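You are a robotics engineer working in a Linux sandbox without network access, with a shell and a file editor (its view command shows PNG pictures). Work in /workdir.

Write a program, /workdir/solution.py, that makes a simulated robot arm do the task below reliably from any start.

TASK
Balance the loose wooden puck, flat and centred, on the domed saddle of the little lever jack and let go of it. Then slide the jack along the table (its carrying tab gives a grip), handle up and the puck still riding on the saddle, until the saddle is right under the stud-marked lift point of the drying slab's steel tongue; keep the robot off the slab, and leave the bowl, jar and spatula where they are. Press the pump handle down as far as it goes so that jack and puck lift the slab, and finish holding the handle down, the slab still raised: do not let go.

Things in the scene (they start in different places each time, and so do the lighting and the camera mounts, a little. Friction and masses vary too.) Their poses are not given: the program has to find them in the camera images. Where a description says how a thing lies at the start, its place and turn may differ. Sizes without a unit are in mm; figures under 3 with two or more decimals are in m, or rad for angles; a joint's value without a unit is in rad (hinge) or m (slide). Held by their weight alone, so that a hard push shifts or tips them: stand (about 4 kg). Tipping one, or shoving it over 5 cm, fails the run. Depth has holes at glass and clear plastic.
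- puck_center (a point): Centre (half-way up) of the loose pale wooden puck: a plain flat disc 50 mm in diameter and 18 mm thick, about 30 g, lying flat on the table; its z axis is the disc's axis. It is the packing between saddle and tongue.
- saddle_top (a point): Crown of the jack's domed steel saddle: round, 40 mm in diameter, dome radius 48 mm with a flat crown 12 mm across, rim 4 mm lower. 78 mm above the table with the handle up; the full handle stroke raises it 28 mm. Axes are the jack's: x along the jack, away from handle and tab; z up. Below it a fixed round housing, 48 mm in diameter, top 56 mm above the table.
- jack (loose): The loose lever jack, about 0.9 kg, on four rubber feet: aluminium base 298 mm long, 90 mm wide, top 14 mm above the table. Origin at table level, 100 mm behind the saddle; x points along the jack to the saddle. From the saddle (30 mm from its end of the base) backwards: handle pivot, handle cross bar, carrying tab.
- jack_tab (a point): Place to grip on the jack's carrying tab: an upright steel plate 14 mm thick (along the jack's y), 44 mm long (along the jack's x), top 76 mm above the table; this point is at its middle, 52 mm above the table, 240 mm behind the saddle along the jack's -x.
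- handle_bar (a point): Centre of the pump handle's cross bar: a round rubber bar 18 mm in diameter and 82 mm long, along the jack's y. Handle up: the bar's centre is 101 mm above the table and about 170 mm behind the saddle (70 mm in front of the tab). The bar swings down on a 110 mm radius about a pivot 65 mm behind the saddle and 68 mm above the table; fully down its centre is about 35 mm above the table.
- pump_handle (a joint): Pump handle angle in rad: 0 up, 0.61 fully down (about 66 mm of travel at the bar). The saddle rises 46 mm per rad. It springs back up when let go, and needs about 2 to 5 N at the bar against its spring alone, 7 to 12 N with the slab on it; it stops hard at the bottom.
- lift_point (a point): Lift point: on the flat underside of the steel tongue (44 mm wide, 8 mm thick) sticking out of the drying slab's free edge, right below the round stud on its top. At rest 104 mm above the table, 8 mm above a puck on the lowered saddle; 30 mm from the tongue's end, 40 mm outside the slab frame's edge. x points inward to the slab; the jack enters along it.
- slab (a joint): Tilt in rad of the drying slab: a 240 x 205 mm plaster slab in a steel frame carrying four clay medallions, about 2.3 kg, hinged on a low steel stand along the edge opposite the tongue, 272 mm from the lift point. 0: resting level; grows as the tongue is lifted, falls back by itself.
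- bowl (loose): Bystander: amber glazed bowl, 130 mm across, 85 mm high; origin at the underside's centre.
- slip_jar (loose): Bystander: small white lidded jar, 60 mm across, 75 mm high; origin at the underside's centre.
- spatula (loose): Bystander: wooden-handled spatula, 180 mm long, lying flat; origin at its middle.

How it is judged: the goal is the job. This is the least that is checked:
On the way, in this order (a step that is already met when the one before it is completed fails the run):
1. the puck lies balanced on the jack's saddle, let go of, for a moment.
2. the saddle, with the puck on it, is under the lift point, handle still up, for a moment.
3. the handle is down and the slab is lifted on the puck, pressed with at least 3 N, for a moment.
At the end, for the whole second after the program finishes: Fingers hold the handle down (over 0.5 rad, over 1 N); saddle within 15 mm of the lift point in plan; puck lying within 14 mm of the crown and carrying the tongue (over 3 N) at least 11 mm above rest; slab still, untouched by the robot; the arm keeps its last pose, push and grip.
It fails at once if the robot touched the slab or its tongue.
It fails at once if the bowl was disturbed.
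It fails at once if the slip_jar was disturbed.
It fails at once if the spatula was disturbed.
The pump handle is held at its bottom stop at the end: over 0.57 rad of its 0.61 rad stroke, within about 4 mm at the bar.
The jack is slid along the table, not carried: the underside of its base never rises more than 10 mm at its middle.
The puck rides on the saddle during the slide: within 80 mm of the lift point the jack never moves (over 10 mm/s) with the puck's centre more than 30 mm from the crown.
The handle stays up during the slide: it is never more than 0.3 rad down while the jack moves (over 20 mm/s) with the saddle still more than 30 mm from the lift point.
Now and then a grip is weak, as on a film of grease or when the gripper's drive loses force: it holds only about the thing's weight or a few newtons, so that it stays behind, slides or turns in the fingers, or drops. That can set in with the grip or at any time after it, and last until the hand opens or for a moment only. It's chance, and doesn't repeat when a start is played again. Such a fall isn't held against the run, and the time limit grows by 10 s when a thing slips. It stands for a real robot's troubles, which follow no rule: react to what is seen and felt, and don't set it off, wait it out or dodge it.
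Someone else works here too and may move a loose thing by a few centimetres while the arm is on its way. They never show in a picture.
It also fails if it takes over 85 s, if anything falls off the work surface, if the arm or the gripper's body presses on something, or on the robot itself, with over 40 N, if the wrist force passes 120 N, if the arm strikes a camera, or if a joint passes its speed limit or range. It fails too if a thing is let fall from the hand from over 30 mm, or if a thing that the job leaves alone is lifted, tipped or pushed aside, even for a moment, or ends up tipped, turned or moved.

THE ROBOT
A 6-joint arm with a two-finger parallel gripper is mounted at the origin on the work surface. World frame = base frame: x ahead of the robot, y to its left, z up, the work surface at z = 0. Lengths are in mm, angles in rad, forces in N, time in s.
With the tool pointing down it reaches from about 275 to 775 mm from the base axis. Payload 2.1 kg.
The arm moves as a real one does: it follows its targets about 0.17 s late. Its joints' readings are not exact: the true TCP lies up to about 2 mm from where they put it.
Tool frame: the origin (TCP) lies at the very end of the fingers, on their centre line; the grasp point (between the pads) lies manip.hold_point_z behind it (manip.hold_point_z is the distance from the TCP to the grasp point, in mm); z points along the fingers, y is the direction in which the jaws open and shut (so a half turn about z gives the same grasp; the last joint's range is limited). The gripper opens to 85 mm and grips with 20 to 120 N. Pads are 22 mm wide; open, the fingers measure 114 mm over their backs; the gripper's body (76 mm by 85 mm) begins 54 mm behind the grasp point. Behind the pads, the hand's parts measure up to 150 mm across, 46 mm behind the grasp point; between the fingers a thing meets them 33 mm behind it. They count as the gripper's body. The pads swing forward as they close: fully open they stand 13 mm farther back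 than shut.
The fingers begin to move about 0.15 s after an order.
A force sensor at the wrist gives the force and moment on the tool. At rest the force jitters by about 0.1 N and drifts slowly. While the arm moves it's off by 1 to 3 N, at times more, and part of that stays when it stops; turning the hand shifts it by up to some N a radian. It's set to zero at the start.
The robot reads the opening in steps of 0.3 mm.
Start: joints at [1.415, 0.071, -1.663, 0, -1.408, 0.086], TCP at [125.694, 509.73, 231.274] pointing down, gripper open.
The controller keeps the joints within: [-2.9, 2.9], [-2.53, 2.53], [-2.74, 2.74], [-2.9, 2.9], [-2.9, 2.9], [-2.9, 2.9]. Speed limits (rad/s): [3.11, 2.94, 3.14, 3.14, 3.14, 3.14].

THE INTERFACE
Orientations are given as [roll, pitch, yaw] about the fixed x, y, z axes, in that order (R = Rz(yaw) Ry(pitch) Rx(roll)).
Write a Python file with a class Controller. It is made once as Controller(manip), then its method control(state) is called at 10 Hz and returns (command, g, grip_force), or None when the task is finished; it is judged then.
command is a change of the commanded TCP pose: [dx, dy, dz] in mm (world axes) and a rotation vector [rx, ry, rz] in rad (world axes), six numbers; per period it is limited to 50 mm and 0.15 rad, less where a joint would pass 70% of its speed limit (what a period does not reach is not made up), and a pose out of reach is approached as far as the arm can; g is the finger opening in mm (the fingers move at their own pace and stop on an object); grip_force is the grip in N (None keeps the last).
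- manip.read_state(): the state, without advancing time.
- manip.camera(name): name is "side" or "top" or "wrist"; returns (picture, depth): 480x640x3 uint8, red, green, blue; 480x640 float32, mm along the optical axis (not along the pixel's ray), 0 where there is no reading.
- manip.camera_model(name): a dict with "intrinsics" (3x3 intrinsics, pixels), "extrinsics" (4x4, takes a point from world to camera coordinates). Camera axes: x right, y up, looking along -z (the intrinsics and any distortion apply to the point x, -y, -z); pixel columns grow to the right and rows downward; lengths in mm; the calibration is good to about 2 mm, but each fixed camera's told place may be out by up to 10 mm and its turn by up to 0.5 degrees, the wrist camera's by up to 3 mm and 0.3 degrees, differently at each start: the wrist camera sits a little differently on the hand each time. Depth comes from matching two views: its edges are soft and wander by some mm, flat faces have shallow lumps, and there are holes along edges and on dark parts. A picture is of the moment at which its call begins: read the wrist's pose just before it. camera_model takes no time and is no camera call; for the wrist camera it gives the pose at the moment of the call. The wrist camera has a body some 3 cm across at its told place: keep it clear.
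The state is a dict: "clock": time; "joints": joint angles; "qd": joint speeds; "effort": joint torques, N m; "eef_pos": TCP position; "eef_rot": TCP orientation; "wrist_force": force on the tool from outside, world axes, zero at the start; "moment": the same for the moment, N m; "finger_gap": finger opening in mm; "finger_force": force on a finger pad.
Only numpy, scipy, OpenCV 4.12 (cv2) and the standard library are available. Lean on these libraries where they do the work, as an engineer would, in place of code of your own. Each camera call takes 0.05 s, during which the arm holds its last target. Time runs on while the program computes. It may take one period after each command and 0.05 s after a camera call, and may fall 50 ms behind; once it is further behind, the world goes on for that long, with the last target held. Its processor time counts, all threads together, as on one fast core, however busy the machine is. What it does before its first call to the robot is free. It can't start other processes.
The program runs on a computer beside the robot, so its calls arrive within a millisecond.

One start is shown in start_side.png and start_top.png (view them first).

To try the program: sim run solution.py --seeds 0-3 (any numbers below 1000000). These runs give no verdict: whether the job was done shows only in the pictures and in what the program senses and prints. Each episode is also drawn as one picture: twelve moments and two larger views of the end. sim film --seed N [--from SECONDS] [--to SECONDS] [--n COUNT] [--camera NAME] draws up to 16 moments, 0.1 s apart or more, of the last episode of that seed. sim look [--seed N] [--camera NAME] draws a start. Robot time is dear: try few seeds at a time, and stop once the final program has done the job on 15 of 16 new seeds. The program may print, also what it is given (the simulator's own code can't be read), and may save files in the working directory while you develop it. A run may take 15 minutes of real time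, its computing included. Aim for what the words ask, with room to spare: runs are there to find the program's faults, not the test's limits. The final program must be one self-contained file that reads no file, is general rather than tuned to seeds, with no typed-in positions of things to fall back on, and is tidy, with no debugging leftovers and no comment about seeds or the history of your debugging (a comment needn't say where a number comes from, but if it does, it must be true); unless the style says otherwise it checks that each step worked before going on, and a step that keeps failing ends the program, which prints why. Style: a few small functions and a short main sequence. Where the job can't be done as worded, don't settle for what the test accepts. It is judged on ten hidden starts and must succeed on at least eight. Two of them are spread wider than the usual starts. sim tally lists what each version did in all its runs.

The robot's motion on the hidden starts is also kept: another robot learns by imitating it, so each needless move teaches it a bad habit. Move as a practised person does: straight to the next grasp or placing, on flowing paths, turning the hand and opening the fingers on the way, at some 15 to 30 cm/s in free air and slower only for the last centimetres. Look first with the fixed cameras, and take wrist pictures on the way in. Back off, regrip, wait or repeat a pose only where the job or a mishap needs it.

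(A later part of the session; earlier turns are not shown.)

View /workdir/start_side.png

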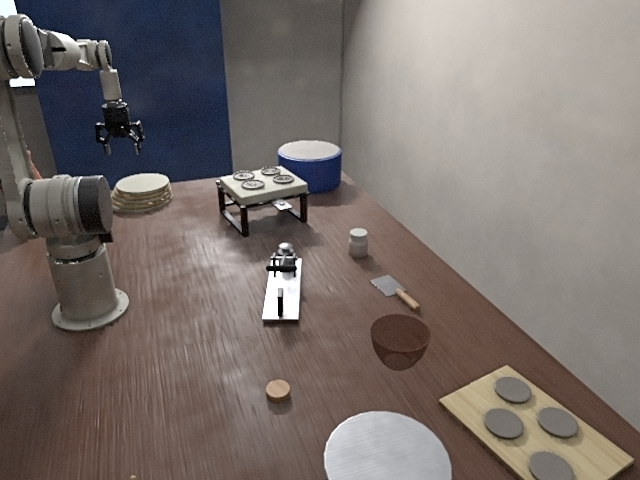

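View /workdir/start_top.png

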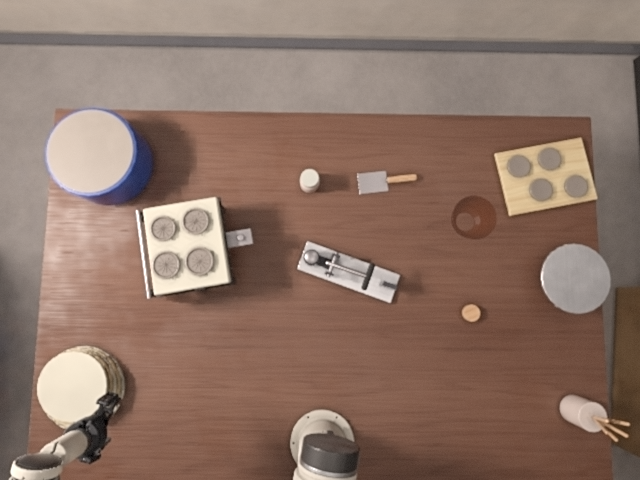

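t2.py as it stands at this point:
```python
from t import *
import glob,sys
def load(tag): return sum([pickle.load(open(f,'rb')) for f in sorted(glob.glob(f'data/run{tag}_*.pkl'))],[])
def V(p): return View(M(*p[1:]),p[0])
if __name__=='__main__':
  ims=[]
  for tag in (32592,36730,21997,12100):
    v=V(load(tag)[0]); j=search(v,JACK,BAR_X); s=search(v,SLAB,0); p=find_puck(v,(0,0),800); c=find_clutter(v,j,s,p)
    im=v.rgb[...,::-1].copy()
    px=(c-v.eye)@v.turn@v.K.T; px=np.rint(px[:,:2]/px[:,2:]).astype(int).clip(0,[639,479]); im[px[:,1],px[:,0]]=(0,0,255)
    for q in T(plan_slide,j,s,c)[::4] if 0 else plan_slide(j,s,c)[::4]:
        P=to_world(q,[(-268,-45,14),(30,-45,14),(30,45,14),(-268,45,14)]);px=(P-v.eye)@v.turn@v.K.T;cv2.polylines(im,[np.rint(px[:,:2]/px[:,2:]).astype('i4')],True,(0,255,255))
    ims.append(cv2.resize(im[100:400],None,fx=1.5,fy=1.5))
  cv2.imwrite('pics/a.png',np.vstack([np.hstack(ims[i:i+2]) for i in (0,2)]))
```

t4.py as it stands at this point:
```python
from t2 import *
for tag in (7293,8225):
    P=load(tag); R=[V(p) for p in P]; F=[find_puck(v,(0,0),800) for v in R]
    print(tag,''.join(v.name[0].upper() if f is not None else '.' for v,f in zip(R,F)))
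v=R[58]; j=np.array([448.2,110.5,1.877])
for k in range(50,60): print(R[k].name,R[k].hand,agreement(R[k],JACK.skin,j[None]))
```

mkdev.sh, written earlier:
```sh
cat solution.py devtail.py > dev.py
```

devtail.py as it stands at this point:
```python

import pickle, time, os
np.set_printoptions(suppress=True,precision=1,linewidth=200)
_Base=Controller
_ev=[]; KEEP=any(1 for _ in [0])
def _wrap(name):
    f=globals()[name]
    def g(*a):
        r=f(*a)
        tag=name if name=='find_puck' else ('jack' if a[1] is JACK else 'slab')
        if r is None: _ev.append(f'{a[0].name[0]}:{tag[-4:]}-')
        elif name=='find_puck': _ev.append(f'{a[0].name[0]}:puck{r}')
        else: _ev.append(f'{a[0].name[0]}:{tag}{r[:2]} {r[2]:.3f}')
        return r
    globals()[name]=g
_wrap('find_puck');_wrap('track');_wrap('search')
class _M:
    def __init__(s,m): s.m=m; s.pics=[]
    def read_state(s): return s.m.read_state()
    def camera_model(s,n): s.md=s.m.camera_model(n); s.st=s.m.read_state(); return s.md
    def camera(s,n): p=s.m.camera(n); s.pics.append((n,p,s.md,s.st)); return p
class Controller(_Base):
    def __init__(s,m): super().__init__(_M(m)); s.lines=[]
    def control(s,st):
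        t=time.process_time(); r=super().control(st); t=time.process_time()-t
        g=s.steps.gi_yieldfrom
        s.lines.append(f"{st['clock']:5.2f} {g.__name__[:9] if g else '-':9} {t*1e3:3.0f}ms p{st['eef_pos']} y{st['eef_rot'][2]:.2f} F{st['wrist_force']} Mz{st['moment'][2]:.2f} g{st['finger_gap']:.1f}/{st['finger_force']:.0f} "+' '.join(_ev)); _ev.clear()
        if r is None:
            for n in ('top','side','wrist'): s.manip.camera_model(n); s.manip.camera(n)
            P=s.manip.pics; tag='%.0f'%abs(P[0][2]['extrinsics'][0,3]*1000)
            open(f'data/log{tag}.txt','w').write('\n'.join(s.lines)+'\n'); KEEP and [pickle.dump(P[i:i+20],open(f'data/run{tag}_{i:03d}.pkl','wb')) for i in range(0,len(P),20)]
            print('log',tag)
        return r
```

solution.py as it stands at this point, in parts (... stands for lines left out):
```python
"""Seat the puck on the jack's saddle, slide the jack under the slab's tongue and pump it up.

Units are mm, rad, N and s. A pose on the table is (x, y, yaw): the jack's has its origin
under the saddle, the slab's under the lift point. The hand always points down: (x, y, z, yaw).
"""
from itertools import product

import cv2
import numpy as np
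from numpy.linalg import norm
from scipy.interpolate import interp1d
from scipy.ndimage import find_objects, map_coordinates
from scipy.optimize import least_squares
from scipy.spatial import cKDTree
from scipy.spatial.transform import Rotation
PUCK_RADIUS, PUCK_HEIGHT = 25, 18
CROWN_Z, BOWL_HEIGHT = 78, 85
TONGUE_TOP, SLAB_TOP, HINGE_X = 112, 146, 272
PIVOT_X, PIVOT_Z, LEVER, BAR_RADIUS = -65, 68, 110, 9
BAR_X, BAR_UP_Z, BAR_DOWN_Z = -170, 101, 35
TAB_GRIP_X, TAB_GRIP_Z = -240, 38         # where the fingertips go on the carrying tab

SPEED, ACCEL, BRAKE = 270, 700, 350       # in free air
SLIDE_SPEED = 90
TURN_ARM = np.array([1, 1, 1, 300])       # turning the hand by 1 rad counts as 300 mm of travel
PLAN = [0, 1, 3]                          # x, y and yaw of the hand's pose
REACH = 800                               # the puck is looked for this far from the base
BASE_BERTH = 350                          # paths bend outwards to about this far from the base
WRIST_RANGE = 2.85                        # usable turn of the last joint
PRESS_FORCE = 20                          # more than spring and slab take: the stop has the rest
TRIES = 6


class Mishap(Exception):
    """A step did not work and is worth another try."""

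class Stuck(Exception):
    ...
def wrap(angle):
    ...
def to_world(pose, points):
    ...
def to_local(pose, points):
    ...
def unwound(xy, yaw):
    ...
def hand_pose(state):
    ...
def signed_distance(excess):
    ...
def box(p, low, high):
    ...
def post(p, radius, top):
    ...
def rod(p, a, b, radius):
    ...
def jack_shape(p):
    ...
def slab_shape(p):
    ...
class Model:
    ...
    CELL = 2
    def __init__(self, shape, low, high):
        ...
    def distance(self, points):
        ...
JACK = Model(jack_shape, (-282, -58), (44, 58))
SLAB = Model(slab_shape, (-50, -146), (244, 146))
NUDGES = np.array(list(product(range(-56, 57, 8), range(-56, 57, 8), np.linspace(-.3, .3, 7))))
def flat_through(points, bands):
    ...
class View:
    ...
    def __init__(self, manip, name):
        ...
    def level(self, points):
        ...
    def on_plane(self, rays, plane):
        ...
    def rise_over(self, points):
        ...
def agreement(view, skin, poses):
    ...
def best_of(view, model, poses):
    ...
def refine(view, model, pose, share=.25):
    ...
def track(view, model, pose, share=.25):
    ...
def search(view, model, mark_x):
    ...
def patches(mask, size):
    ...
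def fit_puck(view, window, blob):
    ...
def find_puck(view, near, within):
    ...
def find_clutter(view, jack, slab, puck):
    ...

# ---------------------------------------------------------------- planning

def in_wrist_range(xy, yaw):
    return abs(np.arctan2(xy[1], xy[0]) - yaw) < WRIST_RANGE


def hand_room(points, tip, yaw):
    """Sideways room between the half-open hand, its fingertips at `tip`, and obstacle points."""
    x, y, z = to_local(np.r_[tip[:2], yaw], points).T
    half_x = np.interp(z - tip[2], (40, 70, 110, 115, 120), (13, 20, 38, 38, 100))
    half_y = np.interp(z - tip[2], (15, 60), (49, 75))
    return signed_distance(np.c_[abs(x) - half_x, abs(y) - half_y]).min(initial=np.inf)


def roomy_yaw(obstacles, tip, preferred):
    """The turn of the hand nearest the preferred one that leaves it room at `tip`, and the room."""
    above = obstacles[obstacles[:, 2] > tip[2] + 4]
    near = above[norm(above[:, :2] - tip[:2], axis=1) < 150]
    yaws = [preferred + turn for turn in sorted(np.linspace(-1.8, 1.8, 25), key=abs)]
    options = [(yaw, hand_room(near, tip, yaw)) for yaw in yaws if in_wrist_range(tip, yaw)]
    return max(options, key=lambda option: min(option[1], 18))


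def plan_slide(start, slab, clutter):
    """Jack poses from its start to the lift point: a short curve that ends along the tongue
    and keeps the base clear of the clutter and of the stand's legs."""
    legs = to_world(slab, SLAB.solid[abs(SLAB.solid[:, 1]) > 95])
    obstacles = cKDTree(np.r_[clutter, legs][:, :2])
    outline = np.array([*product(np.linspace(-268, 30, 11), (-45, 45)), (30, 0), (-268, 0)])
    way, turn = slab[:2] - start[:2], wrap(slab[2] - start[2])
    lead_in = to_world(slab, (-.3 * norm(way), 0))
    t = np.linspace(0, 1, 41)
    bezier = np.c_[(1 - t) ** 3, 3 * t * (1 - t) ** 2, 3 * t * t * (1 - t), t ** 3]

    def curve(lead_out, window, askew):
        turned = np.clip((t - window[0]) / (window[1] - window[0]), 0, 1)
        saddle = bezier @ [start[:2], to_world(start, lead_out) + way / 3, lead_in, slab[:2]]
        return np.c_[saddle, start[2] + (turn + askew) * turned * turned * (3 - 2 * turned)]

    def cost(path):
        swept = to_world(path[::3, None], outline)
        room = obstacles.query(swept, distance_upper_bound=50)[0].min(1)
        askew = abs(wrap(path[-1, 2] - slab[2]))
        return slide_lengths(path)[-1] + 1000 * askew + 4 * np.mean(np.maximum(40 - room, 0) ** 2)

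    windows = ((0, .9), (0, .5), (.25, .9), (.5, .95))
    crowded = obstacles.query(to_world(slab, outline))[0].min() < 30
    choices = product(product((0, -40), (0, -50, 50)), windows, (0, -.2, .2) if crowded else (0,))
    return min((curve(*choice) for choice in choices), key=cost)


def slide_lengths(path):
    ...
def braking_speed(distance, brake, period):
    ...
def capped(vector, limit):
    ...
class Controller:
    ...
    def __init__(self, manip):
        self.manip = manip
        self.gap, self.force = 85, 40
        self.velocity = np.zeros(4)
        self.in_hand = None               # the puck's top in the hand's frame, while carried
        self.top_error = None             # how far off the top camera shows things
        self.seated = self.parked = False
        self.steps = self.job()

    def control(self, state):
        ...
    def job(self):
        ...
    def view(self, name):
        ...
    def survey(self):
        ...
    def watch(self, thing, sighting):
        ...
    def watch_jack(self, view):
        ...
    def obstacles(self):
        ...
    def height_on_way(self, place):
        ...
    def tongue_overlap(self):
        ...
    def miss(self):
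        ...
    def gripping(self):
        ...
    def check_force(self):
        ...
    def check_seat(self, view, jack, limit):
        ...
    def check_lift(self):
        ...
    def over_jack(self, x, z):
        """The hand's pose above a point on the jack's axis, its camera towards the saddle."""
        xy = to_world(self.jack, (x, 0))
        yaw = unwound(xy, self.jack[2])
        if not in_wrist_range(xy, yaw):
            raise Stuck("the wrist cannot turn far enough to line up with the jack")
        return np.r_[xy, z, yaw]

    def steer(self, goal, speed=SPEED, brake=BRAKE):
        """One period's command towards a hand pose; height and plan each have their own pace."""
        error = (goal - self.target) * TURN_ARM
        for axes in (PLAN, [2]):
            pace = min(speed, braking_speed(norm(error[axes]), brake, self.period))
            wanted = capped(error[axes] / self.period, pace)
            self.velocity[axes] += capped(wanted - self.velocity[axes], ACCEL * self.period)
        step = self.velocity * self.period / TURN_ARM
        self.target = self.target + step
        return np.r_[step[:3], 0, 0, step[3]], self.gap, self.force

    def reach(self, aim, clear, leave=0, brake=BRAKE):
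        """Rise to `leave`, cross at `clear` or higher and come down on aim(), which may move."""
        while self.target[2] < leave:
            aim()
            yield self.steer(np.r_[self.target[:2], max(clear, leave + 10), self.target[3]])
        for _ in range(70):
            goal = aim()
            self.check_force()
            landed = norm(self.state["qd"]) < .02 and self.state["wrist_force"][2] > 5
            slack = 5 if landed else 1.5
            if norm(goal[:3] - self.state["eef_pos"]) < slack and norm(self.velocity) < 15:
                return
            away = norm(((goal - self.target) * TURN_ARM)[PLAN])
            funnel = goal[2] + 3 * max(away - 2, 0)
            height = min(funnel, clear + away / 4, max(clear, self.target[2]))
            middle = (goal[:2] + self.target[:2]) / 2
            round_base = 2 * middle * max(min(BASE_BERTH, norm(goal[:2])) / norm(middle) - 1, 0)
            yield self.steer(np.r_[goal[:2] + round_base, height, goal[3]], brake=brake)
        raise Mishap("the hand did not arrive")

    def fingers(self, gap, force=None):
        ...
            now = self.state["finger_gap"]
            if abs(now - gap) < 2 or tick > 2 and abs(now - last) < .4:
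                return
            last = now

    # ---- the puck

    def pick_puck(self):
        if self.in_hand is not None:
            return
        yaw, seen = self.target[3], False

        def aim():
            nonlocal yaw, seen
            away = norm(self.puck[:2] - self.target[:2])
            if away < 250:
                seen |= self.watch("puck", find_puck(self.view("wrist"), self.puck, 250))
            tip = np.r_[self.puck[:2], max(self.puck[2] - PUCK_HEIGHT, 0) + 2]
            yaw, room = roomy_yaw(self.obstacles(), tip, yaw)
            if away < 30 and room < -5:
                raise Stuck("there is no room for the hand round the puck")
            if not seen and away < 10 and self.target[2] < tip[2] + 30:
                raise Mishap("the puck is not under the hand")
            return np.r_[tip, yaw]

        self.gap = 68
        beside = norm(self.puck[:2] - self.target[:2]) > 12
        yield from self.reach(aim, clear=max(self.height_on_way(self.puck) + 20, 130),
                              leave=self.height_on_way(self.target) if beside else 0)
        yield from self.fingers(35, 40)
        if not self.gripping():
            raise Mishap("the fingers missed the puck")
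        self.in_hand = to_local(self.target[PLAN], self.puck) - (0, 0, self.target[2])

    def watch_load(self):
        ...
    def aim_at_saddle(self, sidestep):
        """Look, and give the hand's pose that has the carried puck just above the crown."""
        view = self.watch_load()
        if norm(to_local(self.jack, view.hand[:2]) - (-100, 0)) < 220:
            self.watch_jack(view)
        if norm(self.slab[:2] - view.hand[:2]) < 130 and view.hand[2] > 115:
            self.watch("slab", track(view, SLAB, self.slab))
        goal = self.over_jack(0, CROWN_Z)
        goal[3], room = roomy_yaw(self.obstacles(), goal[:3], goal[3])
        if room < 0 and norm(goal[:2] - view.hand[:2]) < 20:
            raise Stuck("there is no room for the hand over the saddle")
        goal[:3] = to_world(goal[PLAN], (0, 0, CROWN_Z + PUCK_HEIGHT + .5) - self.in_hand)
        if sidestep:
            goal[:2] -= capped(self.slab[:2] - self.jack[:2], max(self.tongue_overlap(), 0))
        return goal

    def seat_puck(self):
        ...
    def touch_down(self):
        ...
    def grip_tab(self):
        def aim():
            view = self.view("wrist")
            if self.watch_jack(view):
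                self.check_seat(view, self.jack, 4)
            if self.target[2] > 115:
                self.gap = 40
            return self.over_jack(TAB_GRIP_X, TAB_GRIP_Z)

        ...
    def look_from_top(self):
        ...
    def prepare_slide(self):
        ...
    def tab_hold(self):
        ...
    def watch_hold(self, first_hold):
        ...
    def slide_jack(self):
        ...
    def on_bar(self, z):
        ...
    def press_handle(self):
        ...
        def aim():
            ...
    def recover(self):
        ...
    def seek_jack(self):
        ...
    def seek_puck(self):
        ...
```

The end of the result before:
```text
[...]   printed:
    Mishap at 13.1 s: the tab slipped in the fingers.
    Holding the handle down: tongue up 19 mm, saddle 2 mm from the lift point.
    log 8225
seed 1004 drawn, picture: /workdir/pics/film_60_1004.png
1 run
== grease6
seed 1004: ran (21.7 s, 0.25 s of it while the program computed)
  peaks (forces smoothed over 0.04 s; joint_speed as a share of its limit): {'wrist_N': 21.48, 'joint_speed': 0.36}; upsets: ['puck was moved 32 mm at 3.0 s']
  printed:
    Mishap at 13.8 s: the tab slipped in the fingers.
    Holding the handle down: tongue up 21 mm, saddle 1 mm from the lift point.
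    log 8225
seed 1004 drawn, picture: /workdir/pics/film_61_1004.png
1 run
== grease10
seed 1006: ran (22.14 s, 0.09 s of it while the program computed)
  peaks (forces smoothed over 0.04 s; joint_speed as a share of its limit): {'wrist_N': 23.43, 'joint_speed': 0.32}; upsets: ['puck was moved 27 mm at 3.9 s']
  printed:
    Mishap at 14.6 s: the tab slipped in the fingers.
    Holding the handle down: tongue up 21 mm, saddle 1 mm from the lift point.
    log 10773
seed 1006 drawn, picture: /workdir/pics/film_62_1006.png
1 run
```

```bash
cd /workdir; rm -f data/run*; awk 'length>100{print FNR": "length}' solution.py; sim run solution.py --seeds 2000-2007 | grep -v drawn
```

```text
seed 2000: ran (21.85 s, 0.05 s of it while the program computed)
  peaks (forces smoothed over 0.04 s; joint_speed as a share of its limit): {'wrist_N': 20.64, 'joint_speed': 0.28}; upsets: ['puck was moved 18 mm at 3.5 s']
  printed:
    Holding the handle down: tongue up 20 mm, saddle 1 mm from the lift point.
seed 2001: ran (19.15 s)
  peaks (forces smoothed over 0.04 s; joint_speed as a share of its limit): {'wrist_N': 19.43, 'joint_speed': 0.29}
  printed:
    Holding the handle down: tongue up 20 mm, saddle 1 mm from the lift point.
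seed 2002: ran (20.51 s, 0.06 s of it while the program computed)
  peaks (forces smoothed over 0.04 s; joint_speed as a share of its limit): {'wrist_N': 22.29, 'joint_speed': 0.25}
  printed:
    Holding the handle down: tongue up 23 mm, saddle 1 mm from the lift point.
seed 2003: ran (19.35 s, 0.05 s of it while the program computed)
  peaks (forces smoothed over 0.04 s; joint_speed as a share of its limit): {'wrist_N': 20.37, 'joint_speed': 0.28}
  printed:
    Holding the handle down: tongue up 20 mm, saddle 2 mm from the lift point.
seed 2004: ran (21.52 s, 0.12 s of it while the program computed)
  peaks (forces smoothed over 0.04 s; joint_speed as a share of its limit): {'wrist_N': 20.61, 'joint_speed': 0.28}; upsets: ['puck was moved 35 mm at 3.3 s']
  printed:
    Holding the handle down: tongue up 19 mm, saddle 2 mm from the lift point.
seed 2005: ran (5.61 s, 0.26 s of it while the program computed)
  peaks (forces smoothed over 0.04 s; joint_speed as a share of its limit): {'wrist_N': 1.11, 'joint_speed': 0.31}; upsets: ['puck was moved 27 mm at 3.9 s']
  printed:
    Giving up: there is no room for the hand round the puck.
seed 2006: ran (20.56 s, 0.06 s of it while the program computed)
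  peaks (forces smoothed over 0.04 s; joint_speed as a share of its limit): {'wrist_N': 20.45, 'joint_speed': 0.28}; upsets: ['puck was moved 24 mm at 3.2 s']
  printed:
    Holding the handle down: tongue up 22 mm, saddle 2 mm from the lift point.
seed 2007: ran (20.92 s, 0.07 s of it while the program computed)
  peaks (forces smoothed over 0.04 s; joint_speed as a share of its limit): {'wrist_N': 21.4, 'joint_speed': 0.29}; upsets: ['puck was moved 34 mm at 3.9 s']
  printed:
    Holding the handle down: tongue up 21 mm, saddle 2 mm from the lift point.
8 run
```

```bash
cd /workdir; cp $(ls -t pics/film_*_2005.png | head -1) pics/a.png; sh mkdev.sh; sim run dev.py --seeds 2005; tail -n 14 $(ls -t data/log*|head -1) | cut -c1-150
```

View /workdir/pics/a.png

```text
seed 2005: ran (5.67 s, 0.17 s of it while the program computed)
  peaks (forces smoothed over 0.04 s; joint_speed as a share of its limit): {'wrist_N': 1.12, 'joint_speed': 0.31}; upsets: ['puck was moved 27 mm at 3.8 s']
  printed:
    Giving up: there is no room for the hand round the puck.
    log 58052
seed 2005 drawn, picture: /workdir/pics/film_71_2005.png
1 run
 2.52 pick_puck   7ms p[360.8  30.  232.1] y1.83 F[-0.3  0.7 -0.1] Mz-0.00 g68.0/0 
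 2.62 pick_puck   7ms p[372.2   6.7 232.1] y1.86 F[-0.8  0.6  0.6] Mz-0.00 g68.0/0 
 2.72 pick_puck   4ms p[383.5 -16.6 232.2] y1.88 F[1.2 0.6 0.2] Mz0.00 g68.0/0 
 2.82 pick_puck   3ms p[395. -40. 232.] y1.90 F[0.2 0.5 1.9] Mz0.00 g68.0/0 
 2.92 pick_puck   5ms p[406.5 -63.3 229.5] y1.93 F[1.2 3.  1.1] Mz0.01 g68.0/0 
 3.02 pick_puck   4ms p[417.7 -86.6 224.6] y1.95 F[0.  1.7 1.5] Mz-0.01 g68.0/0 
 3.12 pick_puck 180ms p[ 429.1 -109.9  218.8] y1.98 F[-0.3 -0.4  0.3] Mz0.00 g68.0/0 w:puck-
 3.27 pick_puck  64ms p[ 443.6 -141.2  209.8] y2.01 F[ 0.3 -0.7 -1.4] Mz-0.00 g68.0/0 w:puck-
 3.42 pick_puck  80ms p[ 460.3 -174.   202.5] y2.05 F[-0.5 -1.2 -1.7] Mz-0.00 g68.0/0 w:puck[ 531.2 -351.9   17.8]
 3.57 pick_puck  67ms p[ 477.  -208.9  192.7] y2.08 F[-1.2 -1.7 -0.8] Mz0.01 g68.0/0 w:puck[ 531.2 -351.8   17.7]
 3.72 pick_puck  43ms p[ 491.3 -244.9  182.3] y2.12 F[ 0.  -0.2  2.6] Mz-0.01 g68.0/0 w:puck[ 531.6 -351.6   18. ]
 3.87 pick_puck  95ms p[ 504.1 -279.7  172. ] y2.15 F[-2.6  1.6  0.1] Mz-0.00 g68.0/0 w:puck[ 550.8 -371.4   18. ]
 4.02 pick_puck  83ms p[ 515.  -308.9  162.3] y2.18 F[ 1.1  0.7 -0.5] Mz0.00 g68.0/0 w:puck[ 551.3 -371.4   18. ]
 4.17 -          87ms p[ 529.2 -334.7  158.5] y2.20 F[-1.1 -0.4  0.1] Mz-0.01 g68.0/0 w:puck[ 551.3 -371.4   17.9]
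```

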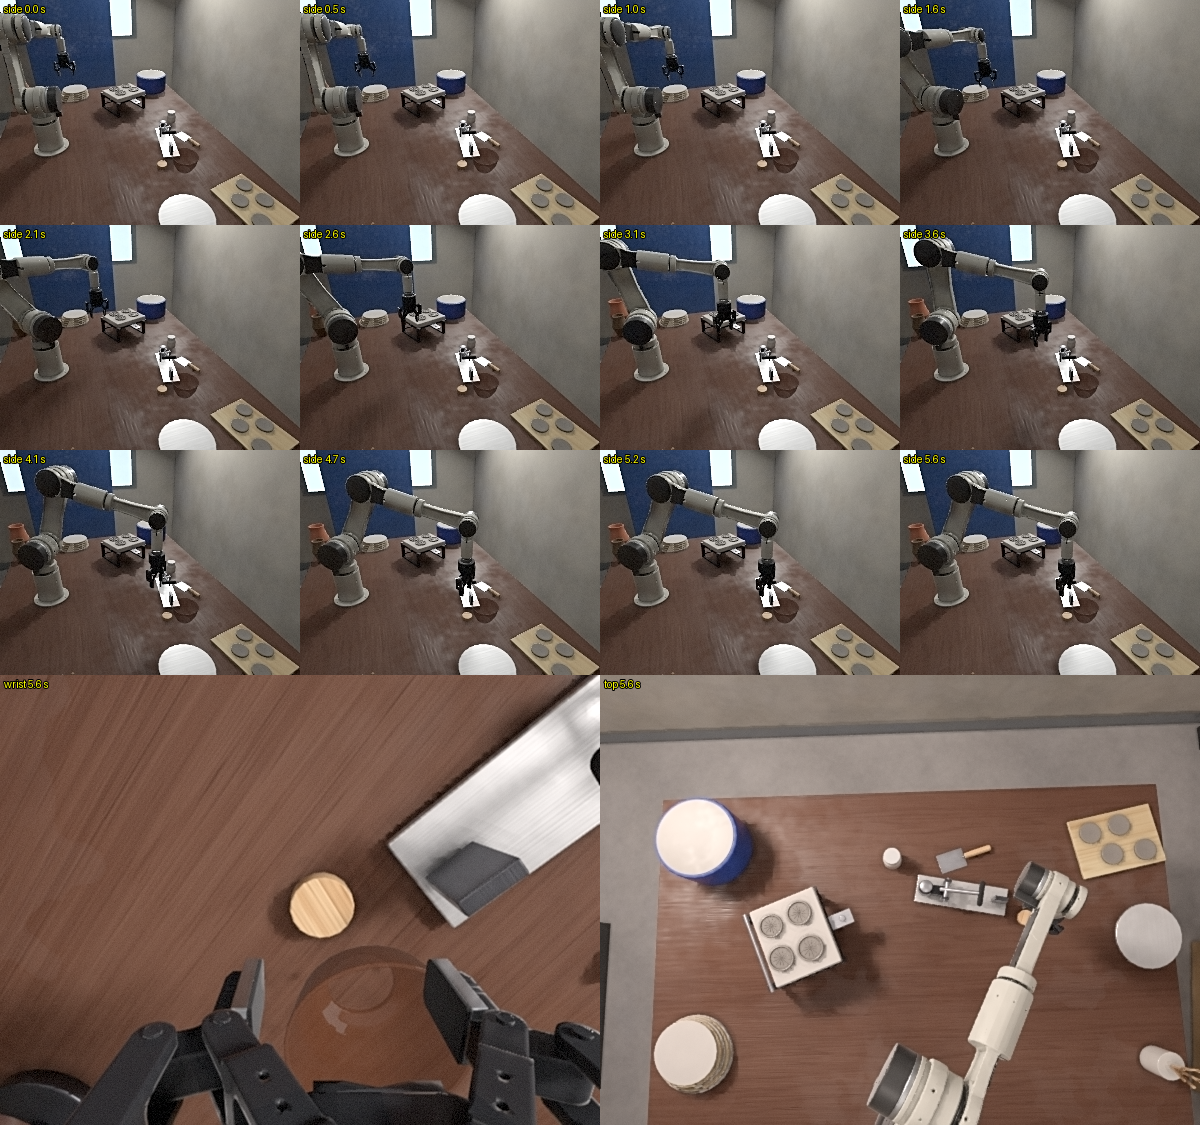

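```bash
cd /workdir; cat > t4.py <<'E'
from t2 import *
P=load(58052)
v=V(P[0]); j=search(v,JACK,BAR_X); s=search(v,SLAB,0); p0=find_puck(v,(0,0),800); c=find_clutter(v,j,s,p0); b=c[abs(c[:,2]-85)<1e-3]
p=np.array([551.3,-371.4,18])
print('top',p0,cv2.minEnclosingCircle(b[norm(b[:,:2]-p[:2],axis=1)<200,:2].astype('f4')),norm(b[:,:2]-p[:2],axis=1).min(),j)
O=np.r_[c,to_world(j,JACK.solid)]; O=O[(O[:,2]>6)&(norm(O[:,:2]-p[:2],axis=1)<150)]
print([(round(y,2),round(hand_room(O,np.r_[p[:2],2],y))) for y in np.arange(-1.2,2.8,.15).tolist()])
for q in P[1:]:
    if q[0]!='wrist': continue
    v=V(q); g=patches(np.isnan(v.xyz[...,2]),15); b=v.on_plane(v.rays[g],(0,0,85))
    if len(b): print(v.hand,cv2.minEnclosingCircle(b[:,:2].astype('f4')),norm(b[:,:2]-p[:2],axis=1).min())
E
python3 t4.py
```

```text
import 5.024242401123047 271 453
top [ 545.777 -348.374   17.12 ] ((637.4747924804688, -401.7490539550781), 65.62883758544922) 29.30669760541403 [665.985 -45.279   1.38 ]
[(-1.2, -18), (-1.05, -13), (-0.9, -8), (-0.75, -3), (-0.6, 0), (-0.45, 2), (-0.3, 3), (-0.15, 2), (-0.0, -1), (0.15, -8), (0.3, -15), (0.45, -22), (0.6, -25), (0.75, -25), (0.9, -25), (1.05, -25), (1.2, -26), (1.35, -25), (1.5, -25), (1.65, -24), (1.8, -24), (1.95, -18), (2.1, -13), (2.25, -7), (2.4, -2), (2.55, 0), (2.7, 2)]
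[ 477.035 -208.868  192.736    2.082] ((579.2617797851562, -342.3502197265625), 29.300579071044922) 13.180273830696263
[ 491.264 -244.881  182.281    2.119] ((591.7373046875, -364.8824768066406), 44.21288299560547) 0.5275978243570548
[ 504.132 -279.721  172.02     2.153] ((604.9508666992188, -377.6470642089844), 54.732269287109375) 0.8294238908256268
[ 515.041 -308.891  162.27     2.182] ((614.2451171875, -386.6589660644531), 63.145816802978516) 2.8212490829685044
[ 529.182 -334.658  158.521    2.202] ((620.3959350585938, -396.86126708984375), 68.15693664550781) 5.9941724034207935
[ 539.24  -353.055  145.274    2.214] ((622.403076171875, -400.5157470703125), 69.20707702636719) 7.8440530397786725
```

```bash
cd /workdir; cp solution.py v_upright.py; python3 - <<'E'
s=open('solution.py').read()
def rep(a,b):
    global s
    assert s.count(a)==1,a
    s=s.replace(a,b)
rep("The hand always points down: (x, y, z, yaw).\n","The hand's pose is (x, y, z, yaw); it\npoints straight down unless it has to lean back to fetch the puck from under an overhang.\n")
rep("WRIST_RANGE = 2.85                        # usable turn of the last joint\n","""WRIST_RANGE = 2.8                         # usable turn of the last joint
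LEAN, LEAN_RATE = .38, .35
ROOM = 22                                 # wanted round the hand, mostly for the top camera's error
""")
rep('''    return abs(np.arctan2(xy[1], xy[0]) - yaw) < WRIST_RANGE''','''    first_joint = np.arctan2(xy[1], xy[0]) + .08          # the hand is offset to the arm's right
    return abs(first_joint - yaw) < WRIST_RANGE''')
rep("def hand_room(points, tip, yaw):","def hand_room(points, tip, yaw, lean):")
rep("    half_x = np.interp","    x = x + np.tan(lean) * (z - tip[2])\n    half_x = np.interp")
a=s.index('def roomy_yaw'); b=s.index('def plan_slide')
s=s[:a]+'''def roomy_stance(obstacles, tip, preferred, leans):
    """(yaw, lean, room) for the hand at `tip`: the first lean and the yaw nearest the preferred
    one that leave enough room, or else those that leave most."""
    above = obstacles[obstacles[:, 2] > tip[2] + 4]
    near = above[norm(above[:, :2] - tip[:2], axis=1) < 150]
    yaws = [preferred + turn for turn in sorted(np.linspace(-3, 3, 41), key=abs)]
    options = []
    for lean, yaw in product(leans, yaws):
        if in_wrist_range(tip, yaw):
            options.append((yaw, lean, hand_room(near, tip, yaw, lean)))
            if options[-1][2] > ROOM:
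                break
    return max(options, key=lambda option: option[2])


'''+s[b:]
rep('''        self.velocity = np.zeros(4)
''','''        self.velocity = np.zeros(4)
        self.lean = self.lean_goal = 0
''')
rep('''        error = (goal - self.target) * TURN_ARM
''','''        before = self.attitude()
        error = (goal - self.target) * TURN_ARM
''')
rep('''        return np.r_[step[:3], 0, 0, step[3]], self.gap, self.force
''','''        self.lean += np.clip(self.lean_goal - self.lean, *np.array([-1, 1]) * LEAN_RATE * self.period)
        turn = (self.attitude() * before.inv()).as_rotvec()
        return np.r_[step[:3], turn], self.gap, self.force
'''.replace("np.clip(self.lean_goal - self.lean, *np.array([-1, 1]) * LEAN_RATE * self.period)","capped(self.lean_goal - self.lean, LEAN_RATE * self.period)"))
rep('''    def steer(self''','''    def attitude(self):
        return Rotation.from_euler("xyz", (np.pi, -self.lean, self.target[3]))

    def drawn_back(self, pose, rise):
        """A hand pose drawn back along the fingers until it is `rise` higher."""
        xy = to_world(pose[PLAN], (-rise * np.tan(self.lean_goal), 0))
        return np.r_[xy, pose[2] + rise, pose[3]]

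    def steer(self''')
rep('''        while self.target[2] < leave:
            aim()
            yield self.steer(np.r_[self.target[:2], max(clear, leave + 10), self.target[3]])
''','''        lifted = self.drawn_back(self.target, max(clear, leave + 10) - self.target[2])
        while self.target[2] < leave:
            aim()
            yield self.steer(lifted)
''')
rep('''            away = norm(((goal - self.target) * TURN_ARM)[PLAN])
''','''            away = norm(((goal - self.target) * TURN_ARM)[PLAN])
            away += TURN_ARM[3] * abs(self.lean_goal - self.lean)
''')
a=s.index('    def pick_puck'); b=s.index('        self.gap = 68')
s=s[:a]+'''    def pick_puck(self):
        if self.in_hand is not None:
            return
        yaw, leans, seen = self.target[3], (0, LEAN), False

        def aim():
            nonlocal yaw, leans, seen
            away = norm(self.puck[:2] - self.target[:2])
            if away < 250:
                seen |= self.watch("puck", find_puck(self.view("wrist"), self.puck, 250))
            tip = np.r_[self.puck[:2], max(self.puck[2] - PUCK_HEIGHT, 0) + 2]
            yaw, self.lean_goal, room = roomy_stance(self.obstacles(), tip, yaw, leans)
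            if self.lean_goal:
                leans, tip[2] = (LEAN,), tip[2] + 2       # a leaning pad's corner dips
            if away < 50 and room < -5:
                raise Stuck("there is no room for the hand round the puck")
            above = np.clip(self.target[2] - tip[2], 0, 80)
            if not seen and away < 20 and above < 30:
                raise Mishap("the puck is not under the hand")
            return np.r_[self.drawn_back(np.r_[tip, yaw], above)[:2], tip[2], yaw]

'''+s[b:]
rep("goal[3], room = roomy_yaw(self.obstacles(), goal[:3], goal[3])","goal[3], _, room = roomy_stance(self.obstacles(), goal[:3], goal[3], [self.lean_goal])")
rep("                self.gap = 40\n","                self.gap, self.lean_goal = 40, 0\n")
open('solution.py','w').write(s)
E
sed -i "s/y{st\['eef_rot'\]\[2\]:.2f}/y{st['eef_rot'][2]:.2f} l{st['eef_rot'][1]:.2f}/" devtail.py; sh mkdev.sh; sim run dev.py --seeds 2005,21,1006,1004; sed -n '30,125p' data/log58052.txt | cut -c1-170
```

```text
seed 2005: ran (23.0 s)
  peaks (forces smoothed over 0.04 s; joint_speed as a share of its limit): {'wrist_N': 20.53, 'joint_speed': 0.33}; upsets: ['puck was moved 27 mm at 3.8 s']
  printed:
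    Holding the handle down: tongue up 20 mm, saddle 2 mm from the lift point.
    log 58052
seed 21: ran (21.5 s)
  peaks (forces smoothed over 0.04 s; joint_speed as a share of its limit): {'wrist_N': 22.7, 'joint_speed': 0.33}
  printed:
    Holding the handle down: tongue up 21 mm, saddle 2 mm from the lift point.
    log 20796
seed 1006: ran (24.36 s, 0.06 s of it while the program computed)
  peaks (forces smoothed over 0.04 s; joint_speed as a share of its limit): {'wrist_N': 21.96, 'joint_speed': 0.39}; upsets: ['puck was moved 27 mm at 3.9 s']
  printed:
    Holding the handle down: tongue up 20 mm, saddle 1 mm from the lift point.
    log 10773
seed 1004: ran (19.84 s, 0.34 s of it while the program computed)
  peaks (forces smoothed over 0.04 s; joint_speed as a share of its limit): {'wrist_N': 21.98, 'joint_speed': 0.36}; upsets: ['puck was moved 32 mm at 2.9 s']
  printed:
    Holding the handle down: tongue up 20 mm, saddle 2 mm from the lift point.
    log 8225
seed 21 drawn, picture: /workdir/pics/film_75_21.png
seed 1004 drawn, picture: /workdir/pics/film_75_1004.png
seed 1006 drawn, picture: /workdir/pics/film_75_1006.png
seed 2005 drawn, picture: /workdir/pics/film_75_2005.png
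4 run
 2.95 pick_puck  43ms p[ 402.5 -100.7  223.3] y0.48 l-0.38 F[1.6 1.3 1.8] Mz0.01 g68.0/0 w:puck-
 3.10 pick_puck  59ms p[ 415.5 -131.4  214.2] y0.44 l-0.38 F[-1.8  1.   0.3] Mz0.02 g68.0/0 w:puck[ 531.6 -352.9   17.9]
 3.25 pick_puck  42ms p[ 430.4 -163.9  207. ] y0.39 l-0.38 F[-0.5 -1.3  1.2] Mz0.01 g68.0/0 w:puck[ 532.2 -353.4   17.9]
 3.40 pick_puck  39ms p[ 443.6 -199.   197. ] y0.34 l-0.38 F[-0.7 -0.1 -0.6] Mz0.01 g68.0/0 w:puck[ 532.5 -353.4   18. ]
 3.55 pick_puck  39ms p[ 456.4 -234.6  187. ] y0.29 l-0.38 F[-0.9 -1.  -2.3] Mz0.01 g68.0/0 w:puck[ 532.6 -353.9   17.9]
 3.70 pick_puck  88ms p[ 469.2 -269.9  176.9] y0.25 l-0.38 F[-0.8  0.5  3. ] Mz-0.00 g68.0/0 w:puck[ 533.1 -353.2   18. ]
 3.85 pick_puck  69ms p[ 480.4 -301.3  166.6] y0.21 l-0.38 F[-2.4  0.9  0.3] Mz0.00 g68.0/0 w:puck[ 552.  -373.2   18. ]
 4.00 pick_puck 101ms p[ 489.8 -326.3  157.7] y0.17 l-0.38 F[ 0.2  0.3 -0.1] Mz0.00 g68.0/0 w:puck[ 552.4 -373.5   18. ]
 4.15 pick_puck  63ms p[ 502.8 -348.6  155.1] y0.15 l-0.38 F[-0.4 -0.3 -0.9] Mz-0.00 g68.0/0 w:puck[ 552.5 -373.4   18. ]
 4.30 pick_puck  81ms p[ 513.2 -365.4  141.8] y0.14 l-0.38 F[1.2 0.4 1.8] Mz-0.01 g68.0/0 w:puck[ 552.8 -373.5   18. ]
 4.45 pick_puck  76ms p[ 519.4 -375.   113.8] y0.13 l-0.38 F[-0.3  0.   0. ] Mz-0.00 g68.0/0 w:puck[ 552.9 -373.5   18. ]
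 4.60 pick_puck  77ms p[ 521.7 -377.6   79.5] y0.13 l-0.38 F[-1.2  1.5 -0.2] Mz-0.01 g68.0/0 w:puck[ 552.8 -373.5   18. ]
 4.75 pick_puck  79ms p[ 525.6 -377.4   51.1] y0.13 l-0.38 F[-2.6 -1.5 -0.9] Mz0.02 g68.0/0 w:puck[ 552.7 -373.5   18. ]
 4.90 pick_puck  89ms p[ 534.7 -375.9   34.7] y0.13 l-0.38 F[0.1 0.3 0.6] Mz0.01 g68.0/0 w:puck[ 552.8 -373.3   18. ]
 5.05 pick_puck  63ms p[ 540.8 -374.7   21. ] y0.13 l-0.38 F[-0.5 -0.2 -0.9] Mz-0.00 g68.0/0 w:puck[ 552.7 -373.2   18. ]
 5.20 pick_puck  62ms p[ 546.4 -374.2   16. ] y0.13 l-0.38 F[ 0.5 -0.4  0.6] Mz-0.01 g68.0/0 w:puck[ 552.6 -373.3   18. ]
 5.35 pick_puck  88ms p[ 548.1 -373.8    8.1] y0.13 l-0.38 F[ 1.  -0.  -0.7] Mz-0.01 g68.0/0 w:puck[ 552.6 -373.3   17.9]
 5.50 pick_puck  63ms p[ 551.6 -373.6    8.6] y0.13 l-0.38 F[ 0.3 -0.5  0.2] Mz0.00 g68.0/0 w:puck[ 552.7 -373.1   17.9]
 5.65 pick_puck  81ms p[ 551.8 -373.8    6.6] y0.13 l-0.38 F[-0.1  0.1  0.2] Mz0.01 g68.0/0 w:puck[ 552.7 -373.1   17.9]
 5.80 pick_puck  83ms p[ 551.6 -373.1    4.6] y0.13 l-0.38 F[ 0.3 -0.4 -0.3] Mz-0.00 g68.0/0 w:puck[ 552.8 -373.1   18. ]
 5.95 pick_puck   0ms p[ 552.1 -373.2    4.2] y0.13 l-0.38 F[-0.3  0.  -0.2] Mz-0.00 g68.0/0 
 6.05 pick_puck   0ms p[ 552.1 -373.2    4.2] y0.13 l-0.38 F[-0.  -0.2 -0.5] Mz0.00 g62.3/0 
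 6.15 pick_puck   0ms p[ 552.2 -373.3    4.6] y0.13 l-0.38 F[-0.3  1.   6.6] Mz0.05 g48.2/41 
 6.25 seat_puck 104ms p[ 552.2 -373.2    4.7] y0.13 l-0.38 F[ 0.6 -0.6  1.6] Mz-0.03 g48.2/41 w:puck[ 553.3 -374.9   18. ]
 6.40 seat_puck  80ms p[ 551.  -372.9    5. ] y0.13 l-0.38 F[ 1.7 -0.2 -1.4] Mz-0.00 g48.2/41 w:puck[ 552.1 -374.6   18.2]
 6.55 seat_puck  95ms p[ 538.1 -373.7   17.2] y0.13 l-0.38 F[ 0.9 -0.3 -0.9] Mz-0.01 g48.2/41 w:puck[ 539.2 -375.4   30.5]
 6.70 seat_puck  76ms p[ 520.6 -377.3   46.3] y0.13 l-0.38 F[-1.  -0.1  1. ] Mz-0.01 g48.2/41 w:puck[ 521.8 -379.1   59.8]
 6.85 seat_puck  86ms p[ 508.  -379.8   78.6] y0.13 l-0.38 F[1.8 0.4 0.1] Mz-0.01 g48.2/41 w:puck[ 509.1 -381.7   92.2]
 7.00 seat_puck  90ms p[ 503.2 -379.3  103.2] y0.13 l-0.38 F[ 0.6 -0.4  0.3] Mz-0.00 g48.2/41 w:puck[ 504.3 -381.   116.9]
 7.15 seat_puck 100ms p[ 505.2 -371.5  118.2] y0.16 l-0.38 F[-1.6  0.1 -0.7] Mz-0.02 g48.2/41 w:puck[ 506.5 -373.3  132. ]
 7.30 seat_puck  84ms p[ 513.2 -353.9  126.8] y0.23 l-0.38 F[-0.6 -1.2  0.1] Mz-0.01 g48.2/41 w:puck[ 514.4 -355.5  140.6]
 7.45 seat_puck  85ms p[ 525.  -329.9  129.8] y0.32 l-0.38 F[1.  0.5 0.1] Mz0.01 g48.2/41 w:puck[ 526.4 -331.3  143.6]
 7.60 seat_puck 187ms p[ 537.5 -304.4  130.2] y0.41 l-0.38 F[ 0.6  1.1 -0.6] Mz-0.01 g48.2/41 w:puck[ 539.  -305.8  144. ] w:jack[659.4 -51.2] 1.368
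 7.75 seat_puck 147ms p[ 549.9 -278.8  130.1] y0.51 l-0.38 F[-1.2 -1.  -0.6] Mz-0.01 g48.2/41 w:puck[ 551.5 -280.   143.9] w:jack[659.2 -51.2] 1.367
 7.90 seat_puck  93ms p[ 562.1 -253.2  130.1] y0.60 l-0.38 F[-0.6 -0.9 -0.3] Mz0.01 g48.2/41 w:puck[ 563.7 -254.3  143.9] w:jack[659.  -51.2] 1.365
 8.05 seat_puck 159ms p[ 574.2 -227.7  130.1] y0.70 l-0.38 F[-0.6 -0.4 -1. ] Mz-0.01 g48.2/41 w:puck[ 575.6 -228.6  143.9] w:jack[658.6 -51. ] 1.366
 8.20 seat_puck  83ms p[ 586.2 -202.1  130.1] y0.80 l-0.38 F[-1.   0.7 -0.5] Mz-0.00 g48.2/41 w:puck[ 587.6 -202.8  143.8] w:jack[658.8 -50.3] 1.364
 8.35 seat_puck 155ms p[ 598.2 -176.5  130.1] y0.89 l-0.38 F[-1.7 -0.2  0. ] Mz-0.00 g48.2/41 w:puck[ 599.7 -177.   143.7] w:jack[658.6 -49.7] 1.365
 8.50 seat_puck 138ms p[ 610.3 -150.8  130.1] y0.99 l-0.38 F[ 0.3 -1.  -0.6] Mz-0.00 g48.2/41 w:puck[ 611.8 -151.   143.6] w:jack[658.4 -49.6] 1.364
 8.65 seat_puck 122ms p[ 621.9 -125.9  130. ] y1.08 l-0.38 F[-1.9  0.   0.4] Mz-0.01 g48.2/41 w:puck[ 623.5 -125.9  143.4] w:jack[658.3 -49. ] 1.363
 8.80 seat_puck 135ms p[ 632.2 -103.8  129.9] y1.16 l-0.38 F[-0.4 -0.9 -1.8] Mz-0.00 g48.2/41 w:puck[ 633.8 -103.5  143.3] w:jack[658.  -48.8] 1.366
 8.95 seat_puck 150ms p[640.5 -85.5 129.9] y1.23 l-0.38 F[ 0.5 -0.2 -1.1] Mz-0.00 g48.2/41 w:puck[642.1 -85.1 143.3] w:jack[657.9 -48.9] 1.365
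 9.10 seat_puck 142ms p[647.  -70.9 129.9] y1.28 l-0.38 F[-0.4 -1.  -1.2] Mz-0.01 g48.2/41 w:puck[648.6 -70.5 143.5] w:jack-
 9.25 seat_puck 121ms p[652.1 -60.  129.5] y1.33 l-0.38 F[ 0.5 -0.5 -0.6] Mz-0.01 g48.2/41 w:puck[653.8 -59.8 143. ] w:jack-
 9.40 seat_puck  86ms p[654.8 -52.9 120. ] y1.35 l-0.38 F[-1.1  0.8 -0.6] Mz0.01 g48.2/41 w:puck[656.5 -52.6 133.5] w:jack-
 9.55 seat_puck 119ms p[656.1 -50.3 104.2] y1.36 l-0.38 F[ 0.4  1.  -0.8] Mz0.01 g48.2/41 w:puck[657.7 -49.9 117.7] w:jack-
 9.70 seat_puck 113ms p[655.8 -49.7  91. ] y1.36 l-0.38 F[-0.6 -0.2 -1.5] Mz-0.01 g48.2/41 w:puck[657.4 -49.4 104.4] w:jack-
 9.85 seat_puck 133ms p[656.1 -49.5  84.7] y1.36 l-0.38 F[-0.4 -0.4 -0.1] Mz0.00 g48.2/41 w:puck[657.7 -49.2  98.2] w:jack-
10.00 seat_puck 237ms p[656.4 -49.4  83.7] y1.36 l-0.38 F[ 0.2  0.1 -0.2] Mz0.00 g48.2/41 w:puck[658.  -49.   97.1] w:jack- w:puck[658.  -49.   97.1]
10.20 seat_puck  93ms p[656.4 -49.2  83.5] y1.36 l-0.38 F[ 0.2 -0.2 -0.1] Mz0.00 g48.2/41 w:puck[658.  -48.9  96.9]
10.35 seat_puck   0ms p[656.4 -49.2  82.7] y1.36 l-0.38 F[-1.  -0.3  6.3] Mz0.03 g48.2/42 
10.45 seat_puck   0ms p[656.4 -49.1  82.7] y1.37 l-0.38 F[-1.6 -0.6  7.7] Mz0.09 g48.2/42 
10.55 seat_puck   0ms p[656.4 -49.1  82.5] y1.36 l-0.38 F[-0.1 -0.1  0.5] Mz-0.01 g53.9/0 
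10.65 grip_tab  113ms p[656.3 -49.1  82.3] y1.36 l-0.38 F[-0.2  0.2  0.1] Mz-0.01 g62.0/0 w:jack-
10.80 grip_tab  134ms p[655.7 -49.2  82.7] y1.36 l-0.38 F[-0.5  0.6 -0.4] Mz-0.00 g62.0/0 w:jack-
10.95 grip_tab  107ms p[653.9 -58.7  94.5] y1.36 l-0.38 F[ 1.2 -0.7 -1. ] Mz-0.01 g62.0/0 w:jack-
11.10 grip_tab   63ms p[653.4 -66.4 112.4] y1.36 l-0.38 F[-1.   0.1  0.6] Mz-0.00 g62.0/0 w:jack-
11.25 grip_tab   98ms p[650.2 -81.7 122.9] y1.37 l-0.34 F[0.5 2.3 0.8] Mz0.01 g48.9/0 w:jack[658.2 -49.4] 1.360 w:puck[658.  -49.   96.2]
11.40 grip_tab  120ms p[ 644.2 -111.2  125.3] y1.37 l-0.29 F[-1.7  1.1  0.5] Mz-0.01 g39.9/0 w:jack[657.9 -49.7] 1.360 w:puck[657.9 -49.1  96.1]
11.55 grip_tab  133ms p[ 636.6 -149.3  126.3] y1.36 l-0.23 F[1.1 1.3 1.9] Mz-0.01 g39.9/0 w:jack[657.6 -49.6] 1.368 w:puck[658.  -49.8  96.1]
11.70 grip_tab   83ms p[ 628.5 -188.7  126.3] y1.36 l-0.18 F[ 0.6  1.7 -0.5] Mz0.02 g39.9/0 w:jack[657.8 -49.8] 1.366 w:puck-
11.85 grip_tab  112ms p[ 621.2 -223.5  126.2] y1.36 l-0.13 F[ 1.2 -1.7 -1.4] Mz-0.00 g39.9/0 w:jack[657.9 -50.4] 1.366 w:puck-
12.00 grip_tab  135ms p[ 615.5 -251.   126. ] y1.36 l-0.08 F[-0.3 -0.  -0.9] Mz-0.00 g39.9/0 w:jack[658.1 -50.5] 1.367 w:puck-
12.15 grip_tab  113ms p[ 612.5 -270.5  125.7] y1.37 l-0.03 F[-0.7  0.8  0.2] Mz-0.00 g39.9/0 w:jack[658.  -50.5] 1.368 w:puck-
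12.30 grip_tab  108ms p[ 611.1 -282.1  112.7] y1.37 l-0.01 F[ 0.1  0.6 -0.9] Mz0.01 g39.9/0 w:jack[657.9 -50.3] 1.369 w:puck-
12.45 grip_tab  100ms p[ 609.7 -285.    84.8] y1.37 l-0.00 F[-0.3  1.1  0.2] Mz-0.01 g39.9/0 w:jack[657.9 -50.4] 1.370 w:puck-
12.60 grip_tab   97ms p[ 609.3 -285.2   60.8] y1.37 l-0.00 F[-0.4  1.2 -1.2] Mz0.00 g39.9/0 w:jack[657.9 -50.3] 1.370 w:puck-
12.75 grip_tab  111ms p[ 609.6 -285.3   45.6] y1.37 l-0.00 F[ 0.1 -0.9 -1.2] Mz-0.00 g39.9/0 w:jack[657.7 -50.2] 1.371 w:puck-
12.90 grip_tab  139ms p[ 609.9 -285.4   39.7] y1.37 l-0.00 F[-0.7 -0.1  0.2] Mz-0.00 g39.9/0 w:jack[657.6 -50.1] 1.371 w:puck-
13.05 grip_tab  137ms p[ 610.2 -285.6   38.9] y1.37 l0.00 F[-0.2 -0.  -0. ] Mz-0.01 g39.9/0 w:jack[657.9 -50.2] 1.370 w:puck-
13.20 grip_tab    0ms p[ 610.2 -285.6   38.6] y1.37 l0.00 F[-0.1  0.1  0.1] Mz-0.00 g39.9/0 
13.30 grip_tab    0ms p[ 610.2 -285.6   38.5] y1.37 l0.00 F[-0.3  0.2 -0.2] Mz-0.00 g34.2/0 
13.40 grip_tab    0ms p[ 610.  -285.5   38.4] y1.37 l0.00 F[-0.3 -0.   0.4] Mz-0.01 g19.1/0 
13.50 grip_tab    0ms p[ 609.9 -285.5   38.7] y1.37 l0.00 F[-0.4  1.1 -1.9] Mz0.06 g12.7/97 
13.60 slide_jac 263ms p[ 609.9 -285.5   38.7] y1.37 l0.00 F[-1.8  1.8  1.1] Mz0.06 g12.7/98 t:jack[665.6 -46.2] 1.384 t:puck[666.6 -45.   93.5] t:slab[567.  217.6] 1.945
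13.75 slide_jac 145ms p[ 609.9 -285.5   38.7] y1.37 l0.00 F[-3.  -1.4  0.3] Mz0.12 g12.7/98 w:jack[658.3 -50.2] 1.372
13.90 slide_jac 110ms p[ 610.4 -284.1   38.7] y1.37 l0.00 F[ -1.4 -10.    6.5] Mz0.14 g12.7/98 w:jack[658.8 -48.8] 1.371
14.05 slide_jac  86ms p[ 610.  -276.6   38.7] y1.37 l0.00 F[-0.1 -9.7  5.7] Mz-0.14 g12.7/98 t:jack[665.9 -35. ] 1.398 t:puck[666.1 -36.3  94.4]
14.20 slide_jac 109ms p[ 608.5 -265.4   38.7] y1.37 l0.00 F[ 0.5 -9.6  4.3] Mz-0.13 g12.7/98 w:jack[658.2 -30.4] 1.366
14.35 slide_jac  65ms p[ 605.8 -253.2   38.7] y1.37 l0.00 F[ 1.3 -8.6  2.8] Mz-0.18 g12.7/98 w:jack[655.5 -18.2] 1.365
14.50 slide_jac 113ms p[ 602.3 -240.8   38.7] y1.37 l0.00 F[ 3.  -7.3  2.4] Mz-0.24 g12.7/98 t:jack[659.1  -0.4] 1.369 t:puck[659.3  -0.1  94.2]
14.65 slide_jac 131ms p[ 598.1 -228.2   38.7] y1.37 l0.00 F[ 1.3 -8.7  3.4] Mz-0.28 g12.7/98 w:jack[647.8   6.8] 1.366
14.80 slide_jac  89ms p[ 593.6 -215.6   38.7] y1.37 l0.00 F[ 1.6 -8.6  2.1] Mz-0.29 g12.7/98 w:jack[643.4  19.3] 1.365
14.95 slide_jac 158ms p[ 588.8 -203.1   38.7] y1.37 l0.00 F[ 2.3 -7.4  2.8] Mz-0.32 g12.7/98 t:jack[645.4  36.7] 1.388 t:puck[645.2  37.1  94.8]
15.10 slide_jac 112ms p[ 583.9 -190.6   38.7] y1.37 l0.00 F[ 3.5 -8.9  3.1] Mz-0.32 g12.7/98 w:jack[633.5  44.5] 1.366
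15.25 slide_jac 136ms p[ 578.9 -178.1   38.8] y1.37 l0.00 F[ 1.8 -7.3  2.9] Mz-0.36 g12.7/98 w:jack[628.2  57.1] 1.368
15.40 slide_jac 124ms p[ 575.4 -165.8   38.8] y1.38 l0.00 F[ 1.8 -5.8 -0.1] Mz-0.42 g12.7/98 t:jack[629.7  73.4] 1.378 t:puck[628.8  77.6  95.6]
15.55 slide_jac 123ms p[ 575.4 -154.6   38.7] y1.40 l0.00 F[ 0.4 -6.2  1. ] Mz-0.42 g12.7/98 w:jack[617.4  82. ] 1.399
15.70 slide_jac 141ms p[ 578.9 -144.6   38.7] y1.44 l0.00 F[ 1.1 -5.8  0.7] Mz-0.39 g12.7/98 w:jack[612.3  93.4] 1.434
15.85 slide_jac  80ms p[ 585.2 -135.2   38.7] y1.49 l0.00 F[ 0.3 -4.   1.7] Mz-0.51 g12.7/98 t:jack[616.5 107.2] 1.467 t:puck[615.2 111.   94.3]
16.00 slide_jac 108ms p[ 592.9 -126.1   38.7] y1.54 l0.00 F[ 0.3 -5.3  1.7] Mz-0.51 g12.7/98 w:jack[603.5 114. ] 1.529
16.15 slide_jac 128ms p[ 601.2 -116.8   38.7] y1.59 l0.00 F[ 1.1 -6.   2. ] Mz-0.48 g12.7/98 w:jack[599.1 123.6] 1.581
16.30 slide_jac 113ms p[ 609.8 -107.3   38.7] y1.64 l0.00 F[ 0.4 -5.6  2.8] Mz-0.43 g12.7/98 t:jack[602.2 137.8] 1.640 t:puck[604.  136.3  94.5]
16.45 slide_jac  66ms p[618.6 -97.4  38.7] y1.70 l0.00 F[-1.2 -4.7  1.6] Mz-0.36 g12.7/98 w:jack[590.5 141.5] 1.690
16.60 slide_jac  78ms p[627.2 -87.1  38.7] y1.75 l0.00 F[-1.6 -5.5  4.9] Mz-0.30 g12.7/98 w:jack[586.2 149.8] 1.745
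16.75 slide_jac 137ms p[635.3 -76.3  38.7] y1.80 l0.00 F[-1. -6.  4.] Mz-0.24 g12.7/98 w:jack[582.4 158.1] 1.796
```

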